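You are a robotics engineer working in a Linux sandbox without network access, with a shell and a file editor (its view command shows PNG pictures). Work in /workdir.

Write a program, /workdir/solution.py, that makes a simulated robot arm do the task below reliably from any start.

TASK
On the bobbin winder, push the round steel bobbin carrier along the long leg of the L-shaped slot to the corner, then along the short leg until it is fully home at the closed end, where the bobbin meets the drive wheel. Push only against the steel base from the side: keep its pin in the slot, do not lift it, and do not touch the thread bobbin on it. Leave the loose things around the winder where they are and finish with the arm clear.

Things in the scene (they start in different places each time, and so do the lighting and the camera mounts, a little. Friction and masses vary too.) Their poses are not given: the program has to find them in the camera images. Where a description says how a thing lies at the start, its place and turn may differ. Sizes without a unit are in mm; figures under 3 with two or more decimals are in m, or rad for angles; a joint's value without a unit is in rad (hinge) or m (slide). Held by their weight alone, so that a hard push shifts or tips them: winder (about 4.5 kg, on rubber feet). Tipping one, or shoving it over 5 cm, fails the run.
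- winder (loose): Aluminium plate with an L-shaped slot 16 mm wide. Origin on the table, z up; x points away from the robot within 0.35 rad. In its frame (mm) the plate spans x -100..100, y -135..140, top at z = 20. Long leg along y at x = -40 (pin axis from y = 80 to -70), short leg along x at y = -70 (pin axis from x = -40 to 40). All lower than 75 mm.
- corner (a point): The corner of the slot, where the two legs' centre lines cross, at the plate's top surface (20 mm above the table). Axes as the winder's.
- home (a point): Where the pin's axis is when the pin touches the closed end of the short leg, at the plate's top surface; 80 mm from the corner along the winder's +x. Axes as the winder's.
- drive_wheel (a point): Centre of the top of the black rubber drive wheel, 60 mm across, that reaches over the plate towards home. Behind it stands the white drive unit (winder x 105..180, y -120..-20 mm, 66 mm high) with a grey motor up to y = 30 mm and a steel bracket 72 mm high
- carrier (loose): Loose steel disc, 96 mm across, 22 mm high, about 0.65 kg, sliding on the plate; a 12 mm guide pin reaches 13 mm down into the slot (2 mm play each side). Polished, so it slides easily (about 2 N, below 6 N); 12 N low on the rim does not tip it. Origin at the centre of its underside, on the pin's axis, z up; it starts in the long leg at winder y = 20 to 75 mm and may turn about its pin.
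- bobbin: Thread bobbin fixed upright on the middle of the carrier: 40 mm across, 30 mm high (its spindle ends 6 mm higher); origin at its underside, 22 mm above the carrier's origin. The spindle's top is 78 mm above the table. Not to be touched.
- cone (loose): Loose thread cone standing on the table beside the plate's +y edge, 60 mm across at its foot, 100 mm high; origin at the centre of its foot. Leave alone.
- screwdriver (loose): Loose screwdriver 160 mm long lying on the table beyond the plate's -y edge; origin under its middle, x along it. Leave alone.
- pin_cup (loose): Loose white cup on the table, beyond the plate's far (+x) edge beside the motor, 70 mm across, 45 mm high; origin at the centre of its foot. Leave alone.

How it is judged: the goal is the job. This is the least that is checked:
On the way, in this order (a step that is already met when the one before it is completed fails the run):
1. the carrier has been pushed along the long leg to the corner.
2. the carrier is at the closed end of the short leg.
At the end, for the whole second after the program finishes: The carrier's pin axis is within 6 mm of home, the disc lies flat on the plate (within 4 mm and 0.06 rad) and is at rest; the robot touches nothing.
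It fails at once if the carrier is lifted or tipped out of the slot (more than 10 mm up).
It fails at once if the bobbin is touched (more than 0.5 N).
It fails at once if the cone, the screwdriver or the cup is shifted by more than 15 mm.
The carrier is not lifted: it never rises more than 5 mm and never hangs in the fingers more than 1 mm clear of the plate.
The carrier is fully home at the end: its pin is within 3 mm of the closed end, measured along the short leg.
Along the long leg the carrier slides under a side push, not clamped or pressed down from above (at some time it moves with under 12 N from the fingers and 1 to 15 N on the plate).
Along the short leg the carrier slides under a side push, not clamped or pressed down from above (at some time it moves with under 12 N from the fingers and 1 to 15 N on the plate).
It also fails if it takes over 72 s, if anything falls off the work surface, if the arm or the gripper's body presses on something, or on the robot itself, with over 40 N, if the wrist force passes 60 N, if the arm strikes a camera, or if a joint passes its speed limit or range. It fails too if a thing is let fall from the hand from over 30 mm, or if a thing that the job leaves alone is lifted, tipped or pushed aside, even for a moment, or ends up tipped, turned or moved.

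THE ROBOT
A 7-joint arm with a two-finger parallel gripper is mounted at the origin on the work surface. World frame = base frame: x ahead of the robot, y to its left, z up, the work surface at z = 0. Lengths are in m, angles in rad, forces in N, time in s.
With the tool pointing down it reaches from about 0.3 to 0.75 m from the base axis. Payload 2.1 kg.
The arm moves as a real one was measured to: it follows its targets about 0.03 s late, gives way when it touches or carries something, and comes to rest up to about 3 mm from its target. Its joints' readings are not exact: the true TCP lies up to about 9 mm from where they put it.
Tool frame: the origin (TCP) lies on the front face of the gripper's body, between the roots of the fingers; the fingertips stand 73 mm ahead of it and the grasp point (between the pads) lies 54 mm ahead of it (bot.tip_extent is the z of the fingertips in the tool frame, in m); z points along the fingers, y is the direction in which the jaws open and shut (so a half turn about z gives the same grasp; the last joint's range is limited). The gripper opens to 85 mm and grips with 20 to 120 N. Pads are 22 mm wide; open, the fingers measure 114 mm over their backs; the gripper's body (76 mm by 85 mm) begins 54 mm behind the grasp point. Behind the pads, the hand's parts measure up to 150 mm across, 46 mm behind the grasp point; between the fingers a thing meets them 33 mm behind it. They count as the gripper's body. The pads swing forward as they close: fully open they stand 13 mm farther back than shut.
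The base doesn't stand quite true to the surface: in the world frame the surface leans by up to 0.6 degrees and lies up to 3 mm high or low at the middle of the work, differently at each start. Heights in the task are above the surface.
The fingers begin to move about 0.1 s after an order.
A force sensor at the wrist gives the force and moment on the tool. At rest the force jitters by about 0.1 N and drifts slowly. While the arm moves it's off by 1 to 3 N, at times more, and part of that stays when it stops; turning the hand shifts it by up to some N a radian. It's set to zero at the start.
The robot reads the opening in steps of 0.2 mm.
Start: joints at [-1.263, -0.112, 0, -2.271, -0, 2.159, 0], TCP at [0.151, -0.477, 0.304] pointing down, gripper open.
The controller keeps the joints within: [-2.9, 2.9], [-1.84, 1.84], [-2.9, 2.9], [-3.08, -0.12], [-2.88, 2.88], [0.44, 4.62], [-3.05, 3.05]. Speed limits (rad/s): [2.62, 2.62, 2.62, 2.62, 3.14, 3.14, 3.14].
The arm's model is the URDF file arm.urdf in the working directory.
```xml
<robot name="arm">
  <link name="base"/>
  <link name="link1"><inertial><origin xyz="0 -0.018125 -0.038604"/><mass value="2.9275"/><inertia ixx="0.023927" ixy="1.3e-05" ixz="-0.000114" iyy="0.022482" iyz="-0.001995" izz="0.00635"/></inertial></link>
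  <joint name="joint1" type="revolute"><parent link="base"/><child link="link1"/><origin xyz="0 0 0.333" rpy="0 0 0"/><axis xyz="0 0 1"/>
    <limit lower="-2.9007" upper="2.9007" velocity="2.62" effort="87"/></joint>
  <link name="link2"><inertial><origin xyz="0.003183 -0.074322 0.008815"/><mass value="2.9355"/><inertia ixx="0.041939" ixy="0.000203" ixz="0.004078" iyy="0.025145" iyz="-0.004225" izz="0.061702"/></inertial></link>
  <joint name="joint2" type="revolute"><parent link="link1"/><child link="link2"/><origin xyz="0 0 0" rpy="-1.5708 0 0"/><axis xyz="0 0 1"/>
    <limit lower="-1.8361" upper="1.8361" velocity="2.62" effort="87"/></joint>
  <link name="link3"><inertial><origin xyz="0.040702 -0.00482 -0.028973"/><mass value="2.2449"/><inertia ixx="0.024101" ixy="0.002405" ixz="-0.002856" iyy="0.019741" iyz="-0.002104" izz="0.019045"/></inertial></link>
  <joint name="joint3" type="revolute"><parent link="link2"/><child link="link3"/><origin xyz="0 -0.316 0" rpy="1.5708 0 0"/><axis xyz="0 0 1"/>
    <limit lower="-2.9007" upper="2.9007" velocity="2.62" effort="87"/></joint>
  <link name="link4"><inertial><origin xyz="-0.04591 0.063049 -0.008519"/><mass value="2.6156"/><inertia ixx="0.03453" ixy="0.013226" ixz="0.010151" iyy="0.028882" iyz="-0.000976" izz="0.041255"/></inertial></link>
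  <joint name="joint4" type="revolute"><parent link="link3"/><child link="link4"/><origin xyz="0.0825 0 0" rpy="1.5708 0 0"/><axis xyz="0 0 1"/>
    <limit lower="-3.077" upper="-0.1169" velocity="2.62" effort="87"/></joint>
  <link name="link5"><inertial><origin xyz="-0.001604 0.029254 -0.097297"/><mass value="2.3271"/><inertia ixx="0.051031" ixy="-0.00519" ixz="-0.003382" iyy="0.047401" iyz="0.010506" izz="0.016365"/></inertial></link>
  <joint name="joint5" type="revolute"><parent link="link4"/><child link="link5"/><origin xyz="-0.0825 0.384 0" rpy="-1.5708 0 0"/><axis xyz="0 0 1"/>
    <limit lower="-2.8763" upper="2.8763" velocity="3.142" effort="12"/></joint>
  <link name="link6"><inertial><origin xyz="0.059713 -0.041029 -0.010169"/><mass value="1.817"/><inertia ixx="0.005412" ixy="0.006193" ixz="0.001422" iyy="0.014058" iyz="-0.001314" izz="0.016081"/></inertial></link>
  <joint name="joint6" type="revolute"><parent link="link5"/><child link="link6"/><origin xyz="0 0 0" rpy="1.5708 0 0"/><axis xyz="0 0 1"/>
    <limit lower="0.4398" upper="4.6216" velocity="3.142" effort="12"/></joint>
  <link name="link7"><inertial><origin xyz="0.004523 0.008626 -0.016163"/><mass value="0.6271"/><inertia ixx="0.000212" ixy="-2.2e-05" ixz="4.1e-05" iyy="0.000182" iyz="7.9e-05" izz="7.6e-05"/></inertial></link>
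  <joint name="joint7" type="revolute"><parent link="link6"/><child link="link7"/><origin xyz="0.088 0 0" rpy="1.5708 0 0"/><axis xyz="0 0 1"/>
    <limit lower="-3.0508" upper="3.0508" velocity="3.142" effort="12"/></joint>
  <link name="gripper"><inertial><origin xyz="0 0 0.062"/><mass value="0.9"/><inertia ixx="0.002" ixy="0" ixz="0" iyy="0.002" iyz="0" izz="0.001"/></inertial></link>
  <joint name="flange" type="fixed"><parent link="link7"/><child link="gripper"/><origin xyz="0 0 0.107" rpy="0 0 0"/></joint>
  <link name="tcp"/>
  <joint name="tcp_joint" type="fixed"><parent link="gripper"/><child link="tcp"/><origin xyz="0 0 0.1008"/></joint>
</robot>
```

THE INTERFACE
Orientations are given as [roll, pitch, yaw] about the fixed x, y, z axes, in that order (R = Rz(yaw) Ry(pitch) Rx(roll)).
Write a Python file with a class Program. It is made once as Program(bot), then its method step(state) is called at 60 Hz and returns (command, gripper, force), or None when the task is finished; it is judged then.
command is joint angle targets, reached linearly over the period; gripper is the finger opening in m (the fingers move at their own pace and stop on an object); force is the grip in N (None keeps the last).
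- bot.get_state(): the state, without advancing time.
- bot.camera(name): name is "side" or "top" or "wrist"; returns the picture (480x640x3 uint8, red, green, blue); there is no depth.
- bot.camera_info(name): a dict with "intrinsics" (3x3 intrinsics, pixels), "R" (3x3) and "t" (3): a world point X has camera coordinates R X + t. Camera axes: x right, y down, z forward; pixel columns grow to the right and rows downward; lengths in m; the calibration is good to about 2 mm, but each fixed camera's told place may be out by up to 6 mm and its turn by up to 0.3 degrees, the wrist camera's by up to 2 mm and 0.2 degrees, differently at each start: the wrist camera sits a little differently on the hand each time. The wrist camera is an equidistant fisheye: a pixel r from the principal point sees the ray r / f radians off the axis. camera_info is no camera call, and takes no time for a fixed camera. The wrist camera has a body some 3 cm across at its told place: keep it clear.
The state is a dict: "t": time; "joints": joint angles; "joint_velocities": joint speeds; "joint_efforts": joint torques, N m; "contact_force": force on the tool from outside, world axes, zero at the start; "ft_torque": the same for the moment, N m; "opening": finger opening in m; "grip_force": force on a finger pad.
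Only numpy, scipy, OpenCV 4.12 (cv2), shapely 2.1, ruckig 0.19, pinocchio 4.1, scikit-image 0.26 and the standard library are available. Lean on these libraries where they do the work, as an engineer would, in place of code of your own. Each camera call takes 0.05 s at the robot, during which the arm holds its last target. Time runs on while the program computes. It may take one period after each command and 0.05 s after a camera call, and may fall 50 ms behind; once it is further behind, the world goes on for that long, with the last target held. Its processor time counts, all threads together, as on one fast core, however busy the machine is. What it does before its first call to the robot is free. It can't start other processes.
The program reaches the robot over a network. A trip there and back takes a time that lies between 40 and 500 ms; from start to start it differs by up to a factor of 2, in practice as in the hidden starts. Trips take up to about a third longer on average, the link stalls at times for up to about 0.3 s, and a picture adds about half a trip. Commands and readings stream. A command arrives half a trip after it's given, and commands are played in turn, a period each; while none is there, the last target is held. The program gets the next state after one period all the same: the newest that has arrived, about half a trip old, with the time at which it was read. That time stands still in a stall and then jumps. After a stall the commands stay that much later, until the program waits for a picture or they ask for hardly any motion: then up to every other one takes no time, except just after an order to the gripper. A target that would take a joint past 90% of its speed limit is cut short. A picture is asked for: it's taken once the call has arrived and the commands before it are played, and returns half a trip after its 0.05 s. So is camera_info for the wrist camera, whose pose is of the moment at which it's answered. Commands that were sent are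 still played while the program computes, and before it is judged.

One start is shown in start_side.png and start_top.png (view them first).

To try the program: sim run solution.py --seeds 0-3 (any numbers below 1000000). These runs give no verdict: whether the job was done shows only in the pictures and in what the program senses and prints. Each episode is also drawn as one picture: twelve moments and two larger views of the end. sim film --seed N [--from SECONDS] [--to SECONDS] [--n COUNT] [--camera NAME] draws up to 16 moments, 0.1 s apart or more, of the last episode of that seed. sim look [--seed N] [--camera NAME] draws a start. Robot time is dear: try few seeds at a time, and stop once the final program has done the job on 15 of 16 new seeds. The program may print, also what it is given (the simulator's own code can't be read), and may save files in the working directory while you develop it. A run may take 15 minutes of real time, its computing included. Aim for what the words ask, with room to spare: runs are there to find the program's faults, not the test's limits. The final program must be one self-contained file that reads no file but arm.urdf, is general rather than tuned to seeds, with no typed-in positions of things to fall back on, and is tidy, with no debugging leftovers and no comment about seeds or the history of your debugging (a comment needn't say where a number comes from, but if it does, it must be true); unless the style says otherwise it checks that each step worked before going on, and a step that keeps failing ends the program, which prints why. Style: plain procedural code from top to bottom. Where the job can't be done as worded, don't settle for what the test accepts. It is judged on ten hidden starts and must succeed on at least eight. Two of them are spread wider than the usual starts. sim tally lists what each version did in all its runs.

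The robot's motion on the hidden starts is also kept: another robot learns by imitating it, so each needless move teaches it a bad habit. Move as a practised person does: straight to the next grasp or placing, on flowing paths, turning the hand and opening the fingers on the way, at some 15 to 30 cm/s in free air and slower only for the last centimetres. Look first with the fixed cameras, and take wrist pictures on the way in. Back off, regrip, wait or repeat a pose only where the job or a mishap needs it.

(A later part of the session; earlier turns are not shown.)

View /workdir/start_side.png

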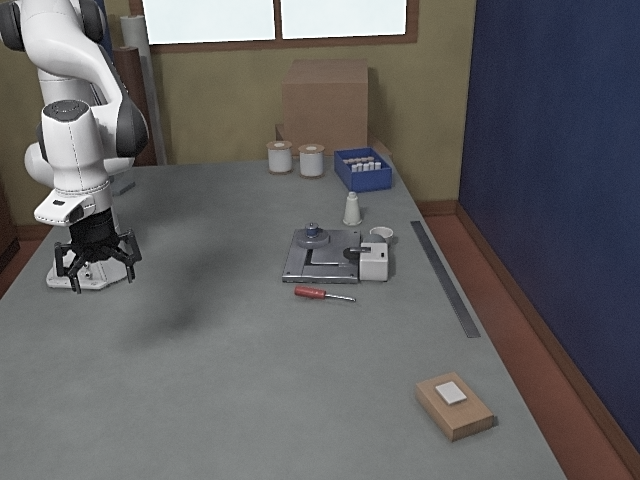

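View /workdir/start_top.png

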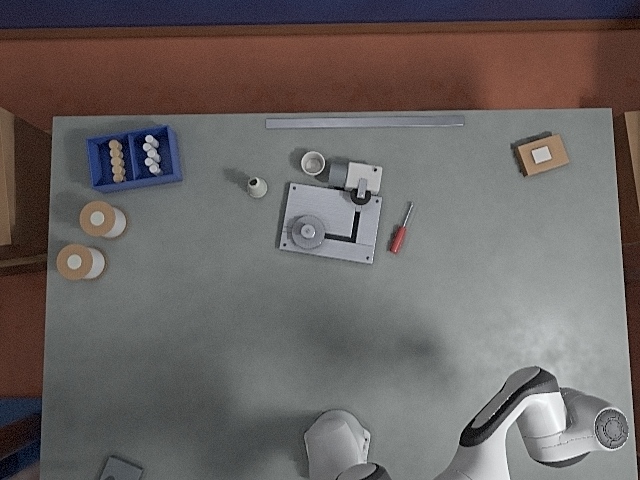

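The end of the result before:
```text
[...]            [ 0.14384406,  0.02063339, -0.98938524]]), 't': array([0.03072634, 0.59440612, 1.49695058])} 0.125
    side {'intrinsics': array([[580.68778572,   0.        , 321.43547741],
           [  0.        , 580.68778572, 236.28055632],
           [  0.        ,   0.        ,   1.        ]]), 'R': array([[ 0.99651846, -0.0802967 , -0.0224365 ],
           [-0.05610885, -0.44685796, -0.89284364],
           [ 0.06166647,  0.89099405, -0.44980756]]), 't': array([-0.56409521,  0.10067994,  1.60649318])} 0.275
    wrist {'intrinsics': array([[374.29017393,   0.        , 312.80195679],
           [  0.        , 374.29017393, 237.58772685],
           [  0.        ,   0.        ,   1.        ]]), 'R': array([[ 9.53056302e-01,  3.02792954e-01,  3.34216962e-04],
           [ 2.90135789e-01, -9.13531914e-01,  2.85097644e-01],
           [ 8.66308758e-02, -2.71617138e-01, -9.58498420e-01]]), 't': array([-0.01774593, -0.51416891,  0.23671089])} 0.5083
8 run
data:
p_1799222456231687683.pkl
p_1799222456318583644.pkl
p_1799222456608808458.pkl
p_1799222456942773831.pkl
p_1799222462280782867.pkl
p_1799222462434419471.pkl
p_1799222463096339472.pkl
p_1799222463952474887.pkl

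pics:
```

```bash
cd /workdir; cat > dev/v.py <<'E'
import pickle,glob,cv2,numpy as np
ims=[];ims2=[]
for f in sorted(glob.glob('data/p_*')):
    d=pickle.load(open(f,'rb'))
    ims.append(cv2.resize(d['top'][0][120:320,220:450,::-1],None,fx=2,fy=2,interpolation=cv2.INTER_CUBIC))
    ims2.append(cv2.resize(d['side'][0][170:330,220:450,::-1],None,fx=2,fy=2,interpolation=cv2.INTER_CUBIC))
cv2.imwrite('pics/tops.png',np.vstack([np.hstack(ims[:4]),np.hstack(ims[4:])]))
cv2.imwrite('pics/sides.png',np.vstack([np.hstack(ims2[:4]),np.hstack(ims2[4:])]))
cv2.imwrite('pics/w.png',d['wrist'][0][...,::-1])
E
python3 dev/v.py
```

View /workdir/pics/tops.png

View /workdir/pics/sides.png

View /workdir/pics/w.png

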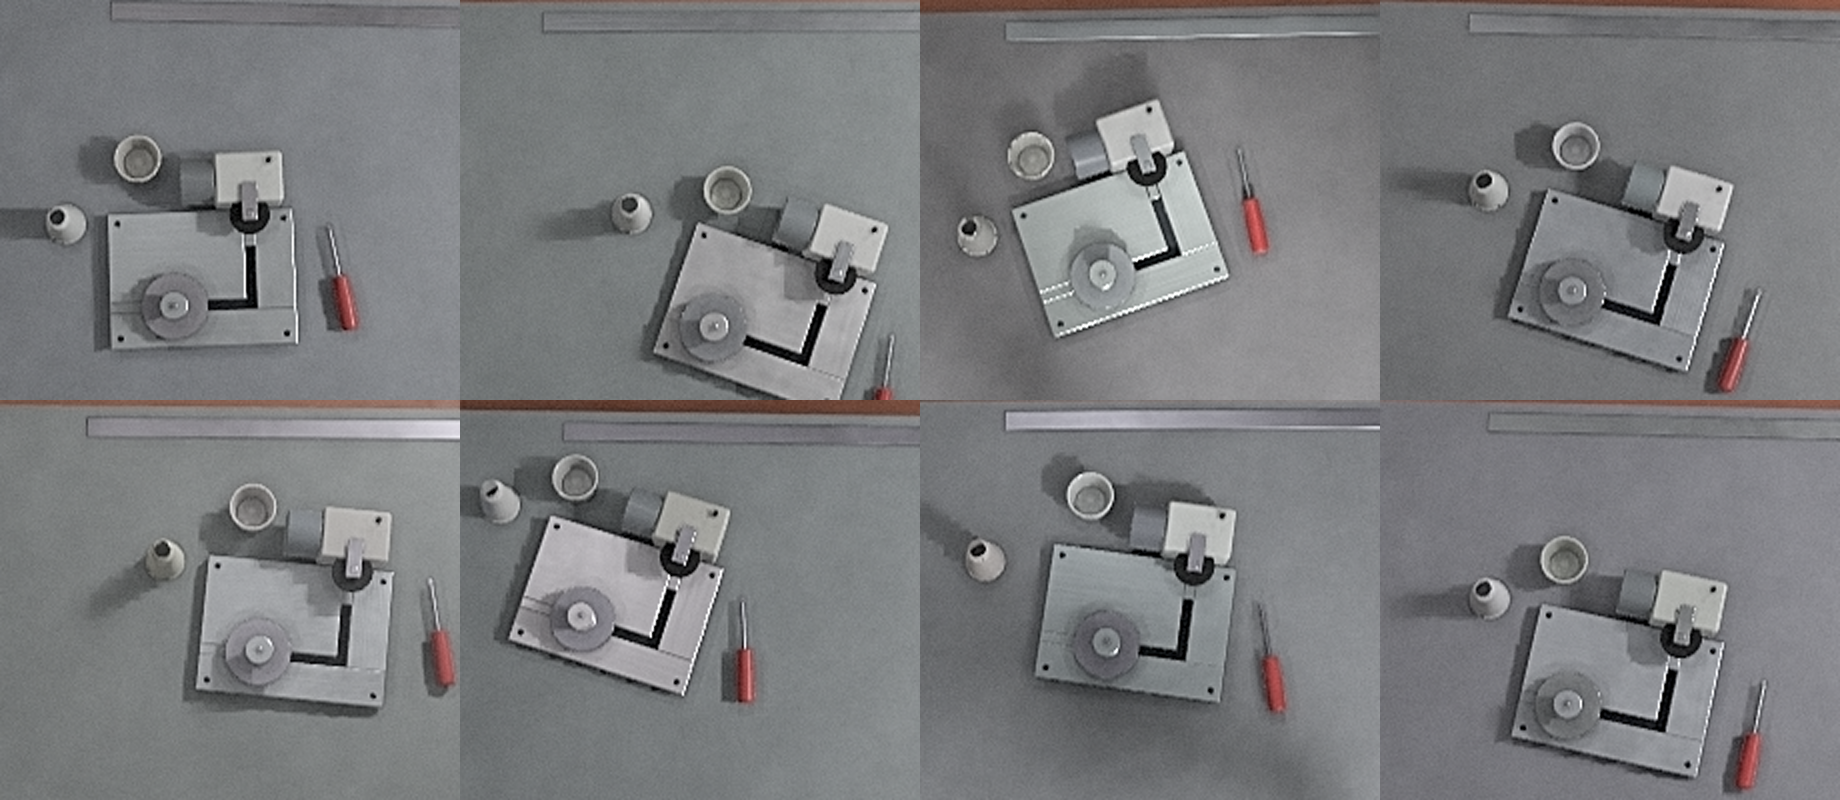

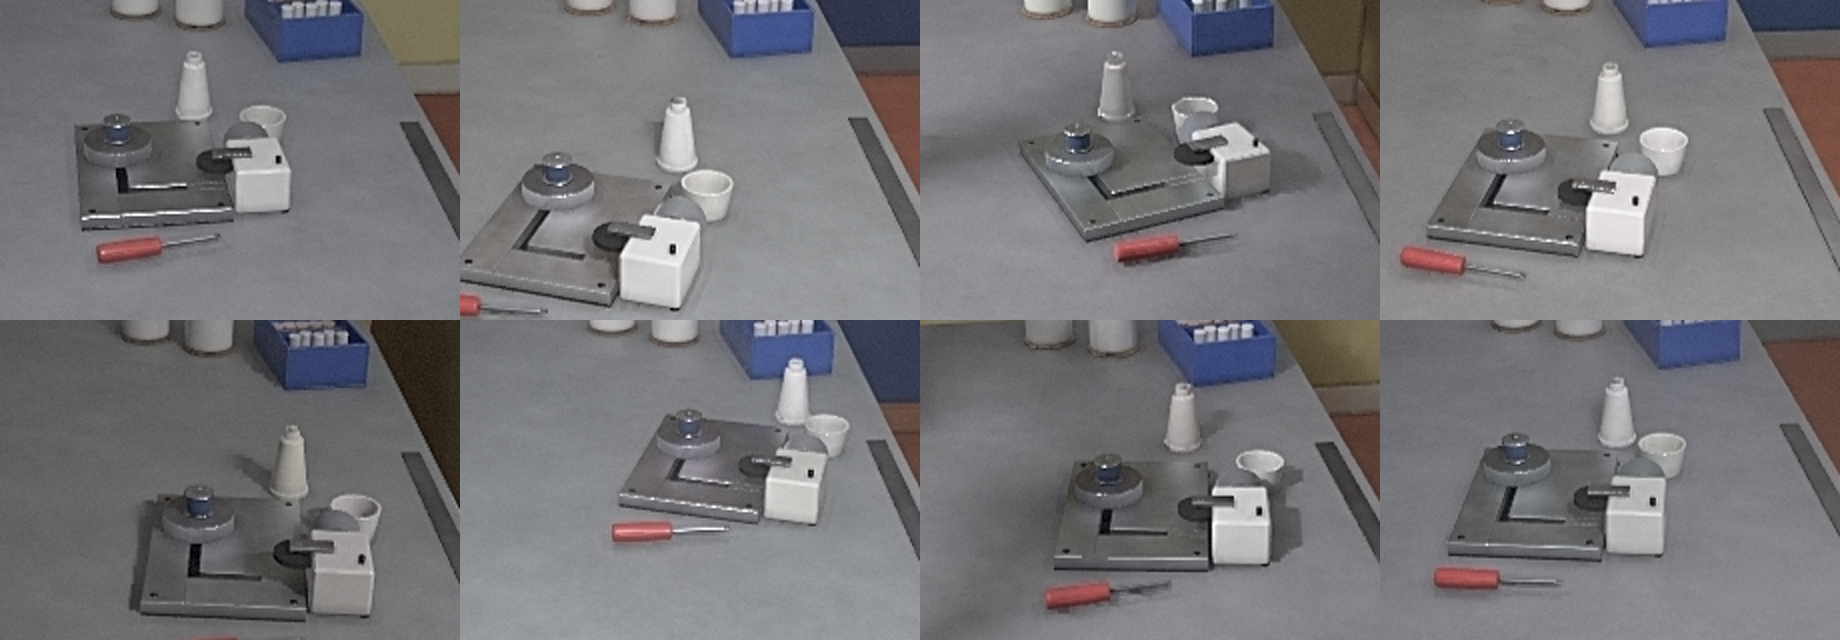

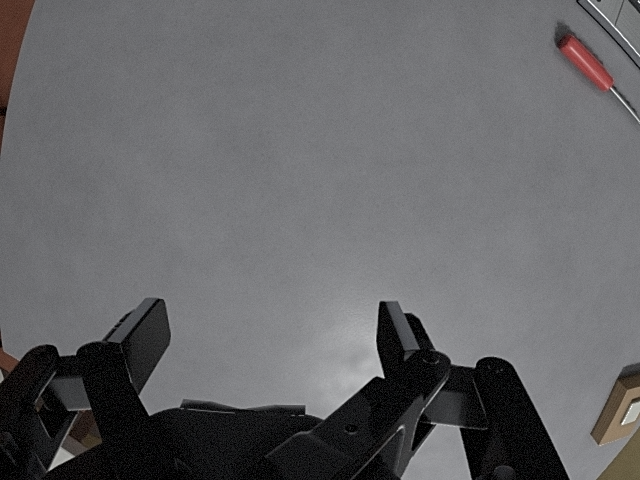

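```bash
cd /workdir; cat > dev/coarse.py <<'E'
import pickle,glob,cv2,numpy as np,time
from scipy.spatial.transform import Rotation as Rot
def project(X,info):
    c=X@info['R'].T+info['t'];K=info['intrinsics']
    return c[...,:2]/c[...,2:]*K[0,0]+K[:2,2]
def sample(img,uv):
    uv=uv.astype(np.float32); return cv2.remap(img,uv[...,0],uv[...,1],cv2.INTER_LINEAR)
C=0.003;N=50
def templ(yaw):
    g=np.arange(-N*3,N*3+1)*C/3
    X,Y=np.meshgrid(g,g,indexing='ij')
    x=np.cos(yaw)*X+np.sin(yaw)*Y;y=-np.sin(yaw)*X+np.cos(yaw)*Y
    def legs(m): return ((abs(x+.04)<.008+m)&(y>-.078-m)&(y<-.03))|((abs(y+.07)<.008+m)&(x>-.048-m)&(x<.046+m))
    d=legs(0);l=legs(.01)&~d
    t=l/l.sum()-d/d.sum()
    r=np.hypot(x-.095,y+.07)
    d=(r<.028)&(abs(y+.07)>.012)&(x<.1);l=(r>.034)&(r<.044)&(x<.095)
    t+=.5*(l/l.sum()-d/d.sum())
    return cv2.resize(t,(2*N+1,2*N+1),interpolation=cv2.INTER_AREA).astype(np.float32)*9
yaws=np.arange(-.7,.71,.05);T=[templ(a) for a in yaws]
out=[]
for f in sorted(glob.glob('data/p_*')):
    d=pickle.load(open(f,'rb'));img,info=d['top']
    t0=time.process_time()
    gx=np.arange(.15,1.0,C);gy=np.arange(-.6,.6,C)
    X,Y=np.meshgrid(gx,gy,indexing='ij')
    m=sample(np.log(img.max(2).astype(np.float32)+10),project(np.stack([X,Y,X*0+.02],-1),info))
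    S=np.array([cv2.matchTemplate(m,t,cv2.TM_CCORR) for t in T])
    k,i,j=np.unravel_index(S.argmax(),S.shape)
    M=S.max(0);M[max(i-15,0):i+15,max(j-15,0):j+15]=0
    print(info['t'],gx[i+N],gy[j+N],yaws[k],S.max(),M.max(),time.process_time()-t0)
    g=np.arange(.25,-.2,-.001);X,Y=np.meshgrid(g[:400],np.arange(.28,-.17,-.001),indexing='ij')
    P=np.stack([X,Y,X*0+.02],-1)@Rot.from_euler('z',yaws[k]).as_matrix().T+[gx[i+N],gy[j+N],0]
    out.append(sample(img,project(P,info))[...,::-1])
cv2.imwrite('pics/rect.png',np.vstack([np.hstack(out[:4]),np.hstack(out[4:])]))
E
python3 dev/coarse.py
```

View /workdir/pics/rect.png

```text
[0.0355862  0.57810121 1.52673605] 0.5070000000000003 0.04200000000000059 0.05000000000000071 2.43047 0.7408229 0.07172825800000004
[0.02882199 0.59784078 1.50007708] 0.4710000000000003 -0.13199999999999956 -0.3999999999999997 2.388669 0.8635655 0.08156332399999999
[0.05286955 0.59287609 1.52131556] 0.5760000000000004 0.03900000000000059 0.30000000000000093 2.0109944 0.84041125 0.06021721999999996
[0.01637668 0.60178893 1.52070785] 0.5310000000000004 -0.032999999999999474 -0.2999999999999996 2.3076613 0.7548894 0.061071211999999875
[0.01280117 0.60191323 1.5231618 ] 0.6030000000000004 -0.12299999999999955 -0.09999999999999942 1.4273589 0.53454083 0.062461665000000055
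[0.03661621 0.59871277 1.52486858] 0.6390000000000005 0.10800000000000065 -0.2999999999999996 2.5724068 0.8345816 0.062468246000000116
[0.03673459 0.58609028 1.51194028] 0.5970000000000004 5.551115123125783e-16 -0.14999999999999947 2.2950077 0.8302473 0.067621178
[0.03072634 0.59440612 1.49695058] 0.5100000000000003 -0.011999999999999456 -0.1999999999999995 2.437335 0.771132 0.06209495000000009
```

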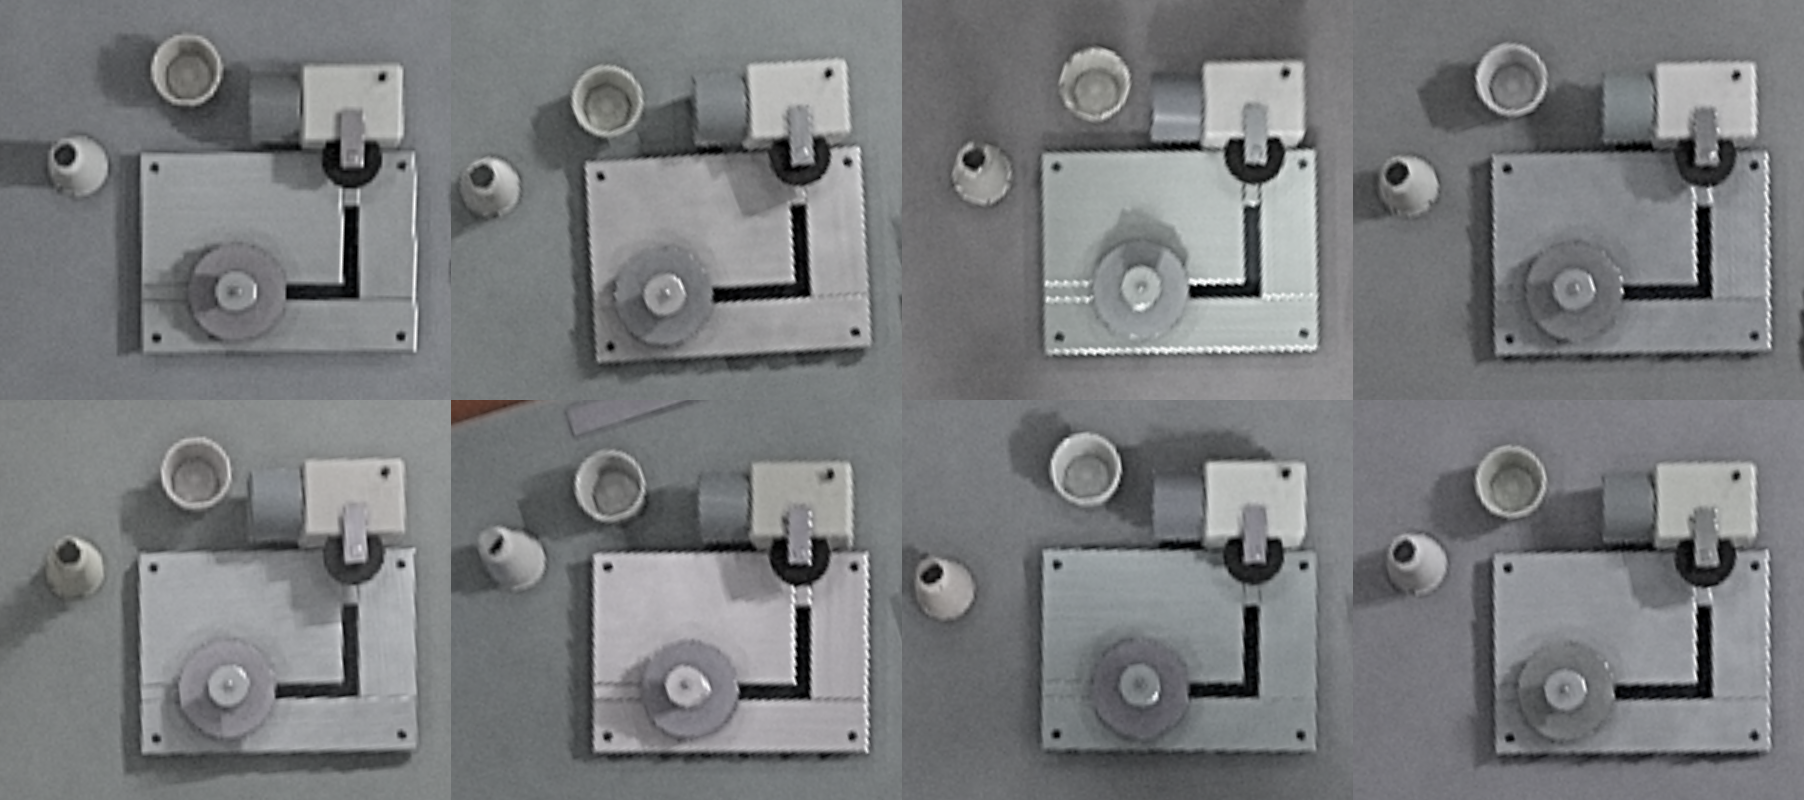

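```bash
cd /workdir; cat > dev/probe2.py <<'E'
import numpy as np, cv2, pickle, time, pinocchio as pin
from scipy.spatial.transform import Rotation as Rot
src=open('/workdir/dev/coarse.py').read().split('out=[]')[0]; exec(src)
model=pin.buildModelFromUrdf('arm.urdf');data=model.createData();F=model.getFrameId('tcp')
def fk(q):
    pin.framesForwardKinematics(model,data,q);return data.oMf[F].copy()
def ik(q,p,yaw):
    R=Rot.from_euler('xyz',[np.pi,0,yaw]).as_matrix();q=q.copy()
    for _ in range(3):
        M=fk(q);e=np.r_[p-M.translation,pin.log3(R@M.rotation.T)]
        J=pin.computeFrameJacobian(model,data,q,F,pin.LOCAL_WORLD_ALIGNED)
        ix=[0,1,3,4,5,6];q[ix]+=np.linalg.solve(J[:,ix],e)
    return q
def run(bot):
    st=bot.get_state();q=st['joints'];d={}
    for n in('top','side'): d[n]=(bot.camera(n),bot.camera_info(n))
    img,info=d['top']
    gx=np.arange(.15,1.0,C);gy=np.arange(-.6,.6,C)
    X,Y=np.meshgrid(gx,gy,indexing='ij')
    m=sample(np.log(img.max(2).astype(np.float32)+10),project(np.stack([X,Y,X*0+.02],-1),info))
    S=np.array([cv2.matchTemplate(m,t,cv2.TM_CCORR) for t in T])
    k,i,j=np.unravel_index(S.argmax(),S.shape)
    o=np.array([gx[i+N],gy[j+N],0]);a=yaws[k];d['coarse']=(o,a);R=Rot.from_euler('z',a).as_matrix()
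    M=fk(q);cur=np.r_[M.translation,np.arctan2(M.rotation[1,0],M.rotation[0,0])]
    d['views']=[];log=[]
    for p,Tm in (([-.04,-.07,.15],3.5),([-.04,-.02,.13],.7),([-.04,.03,.12],.7)):
        goal=np.r_[o+R@p+[0,0,.0726],a-np.pi/2]
        for u in np.linspace(0,1,int(Tm*60)):
            x=cur+(goal-cur)*(u**3*(10-15*u+6*u*u));q=ik(q,x[:3],x[3]);st=yield q,.006,20;log.append((q,st))
        cur=goal
        s0=bot.get_state();im=bot.camera('wrist');s1=bot.get_state();inf=bot.camera_info('wrist');s2=bot.get_state()
        d['views'].append((im,inf,s0,s1,s2,q))
        print(s0['t'],s1['t'],s2['t'],[(1e3*(fk(s['joints']).translation-goal[:3])).round(2) for s in (s0,s1,s2)],s2['contact_force'],s2['opening'])
        M=fk(s2['joints']);print((M.rotation.T@(-inf['R'].T@inf['t']-M.translation)).round(5))
    d['log']=log
    pickle.dump(d,open('/workdir/data/q_%d.pkl'%(time.time_ns()),'wb'))
class Program:
    def __init__(s,bot): s.g=run(bot);s.first=True
    def step(s,state):
        try:
            if s.first: s.first=False;return next(s.g)
            return s.g.send(state)
        except StopIteration: return None
E
sim run dev/probe2.py --seeds 1,2,6 || sim run dev/probe2.py --seeds 1-2
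cat > dev/v.py <<'E'
import pickle,glob,cv2,numpy as np
cv2.imwrite('pics/w.png',np.vstack([np.hstack([v[0][...,::-1] for v in pickle.load(open(f,'rb'))['views']]) for f in sorted(glob.glob('data/q_*'))]))
E
python3 dev/v.py
```

View /workdir/pics/w.png

```text
seed 1: ran (7.34 s)
  peaks (forces smoothed over 0.04 s; joint_speed as a share of its limit): {'wrist_N': 1.34, 'joint_speed': 0.28}
  printed:
    3.8083 3.9917 4.0833 [array([-0.69, -0.02, -0.42]), array([-0.62, -0.17, -0.36]), array([-0.62, -0.13, -0.37])] [-0.05699659  0.4271635  -0.14487429] 0.005936
    [-0.07399 -0.01753 -0.07001]
    4.7833 4.9583 5.0417 [array([ 0.55,  0.36, -0.73]), array([ 0.16,  0.12, -0.66]), array([ 0.19, -0.24, -0.56])] [-0.01792413  0.27710512  0.20627022] 0.005936
    [-0.07404 -0.01755 -0.07003]
    5.7417 5.9333 6.0 [array([ 0.45,  0.25, -0.5 ]), array([ 0.23,  0.11, -0.63]), array([ 0.26, -0.02, -0.57])] [-0.51793764  0.21818072  0.28637492] 0.005936
    [-0.07401 -0.01753 -0.07002]
seed 2: ran (7.1 s, 0.06 s of it while the program computed)
  peaks (forces smoothed over 0.04 s; joint_speed as a share of its limit): {'wrist_N': 1.35, 'joint_speed': 0.31}
  printed:
    3.7917 3.925 3.9833 [array([-1.04,  0.13,  0.08]), array([-1.05, -0.03,  0.08]), array([-1.05, -0.04,  0.09])] [-0.27085679 -0.38040432  0.30550992] 0.005936
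    [-0.07401 -0.01753 -0.07001]
    4.6833 4.825 4.8833 [array([-0.8 ,  1.08, -0.77]), array([-0.29,  0.3 , -0.5 ]), array([-0.28, -0.03, -0.45])] [ 0.05929955 -0.756635    0.08033186] 0.005936
    [-0.07403 -0.01753 -0.07   ]
    5.5833 5.7167 5.775 [array([-0.81,  0.85, -0.48]), array([-0.41,  0.37, -0.3 ]), array([-0.41,  0.07, -0.3 ])] [-0.08838643 -0.87057828  0.17399553] 0.005936
    [-0.07402 -0.01754 -0.07001]
seed 6: ran (7.47 s)
  peaks (forces smoothed over 0.04 s; joint_speed as a share of its limit): {'wrist_N': 1.99, 'joint_speed': 0.24}
  printed:
    3.7833 4.15 4.2333 [array([-3.44, -1.56,  0.01]), array([-0.55,  0.07, -0.37]), array([-0.57,  0.04, -0.37])] [ 0.38001422 -0.15237982 -0.18746256] 0.005936
    [-0.07402 -0.01753 -0.07   ]
    4.9333 5.1083 5.1833 [array([-0.04,  1.17, -0.2 ]), array([-0.35,  0.  , -0.44]), array([-0.39, -0.15, -0.44])] [-0.03535709 -0.43195103 -0.21587295] 0.005936
    [-0.07402 -0.01753 -0.07001]
    5.8833 6.0583 6.1417 [array([-0.21,  0.73,  0.25]), array([-0.27,  0.16,  0.02]), array([-0.28, -0.02,  0.05])] [0.42944253 0.1945448  0.01531283] 0.005936
    [-0.074   -0.01753 -0.06999]
seed 1 drawn, picture: /workdir/pics/film_11_1.png
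seed 2 drawn, picture: /workdir/pics/film_11_2.png
seed 6 drawn, picture: /workdir/pics/film_11_6.png
3 run
```

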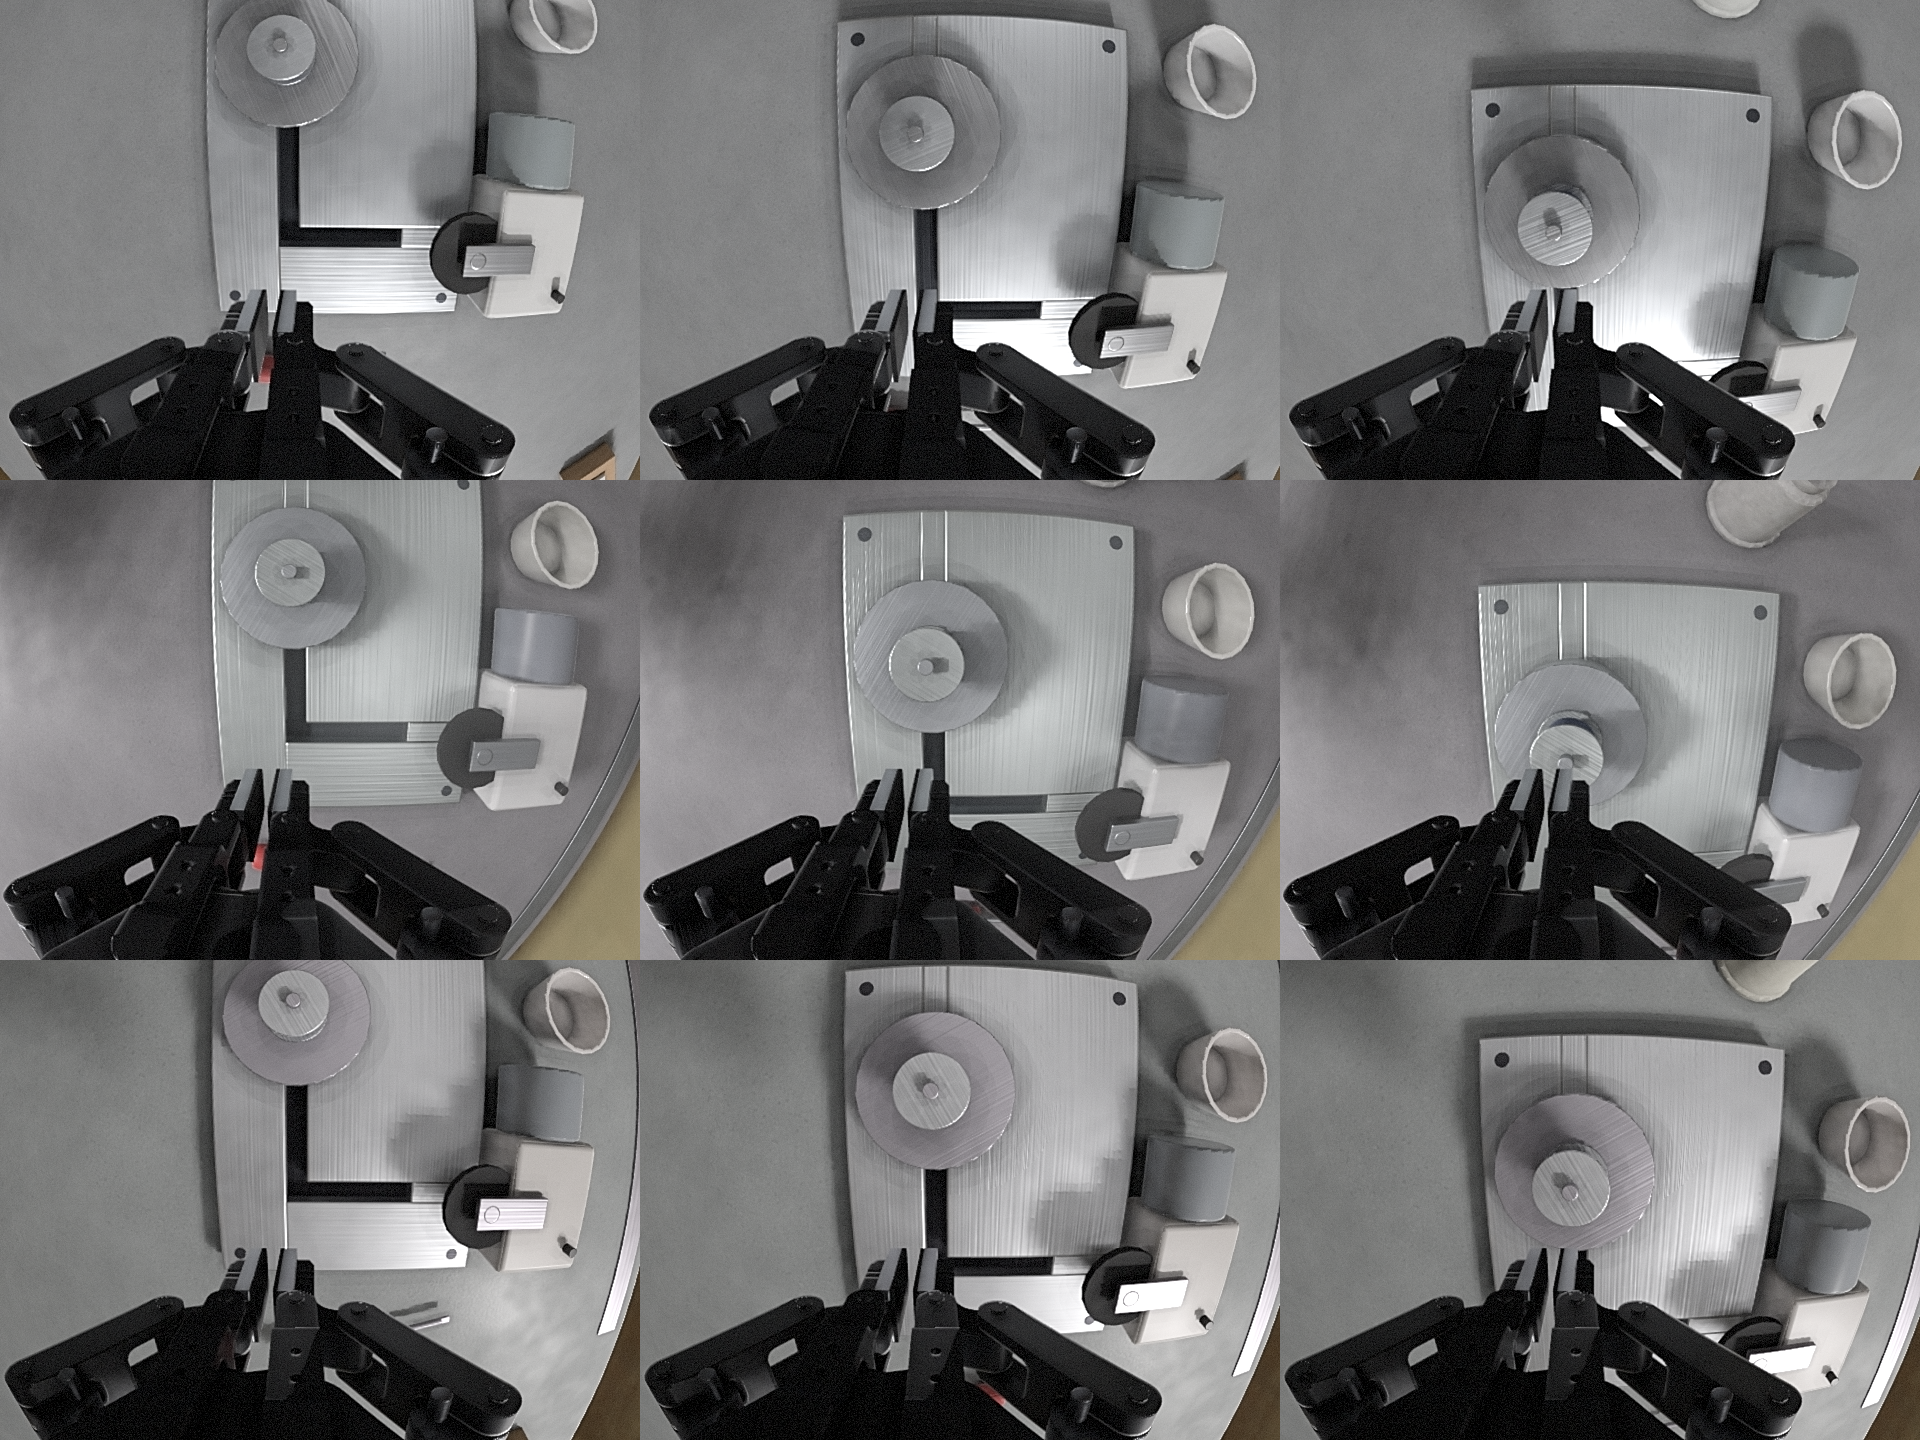

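```bash
cd /workdir; cat > dev/v2.py <<'E'
import pickle,glob,cv2,numpy as np
D=[pickle.load(open(f,'rb')) for f in sorted(glob.glob('data/q_*'))]
a=np.hstack([cv2.resize(d['views'][0][0][150:330,210:490,::-1],None,fx=2.3,fy=2.3,interpolation=cv2.INTER_CUBIC) for d in D])
b=np.hstack([cv2.resize(d['views'][1][0][10:190,190:470,::-1],None,fx=2.3,fy=2.3,interpolation=cv2.INTER_CUBIC) for d in D])
cv2.imwrite('pics/w.png',np.vstack([a,b]))
E
python3 dev/v2.py
```

View /workdir/pics/w.png

View /workdir/pics/film_11_1.png

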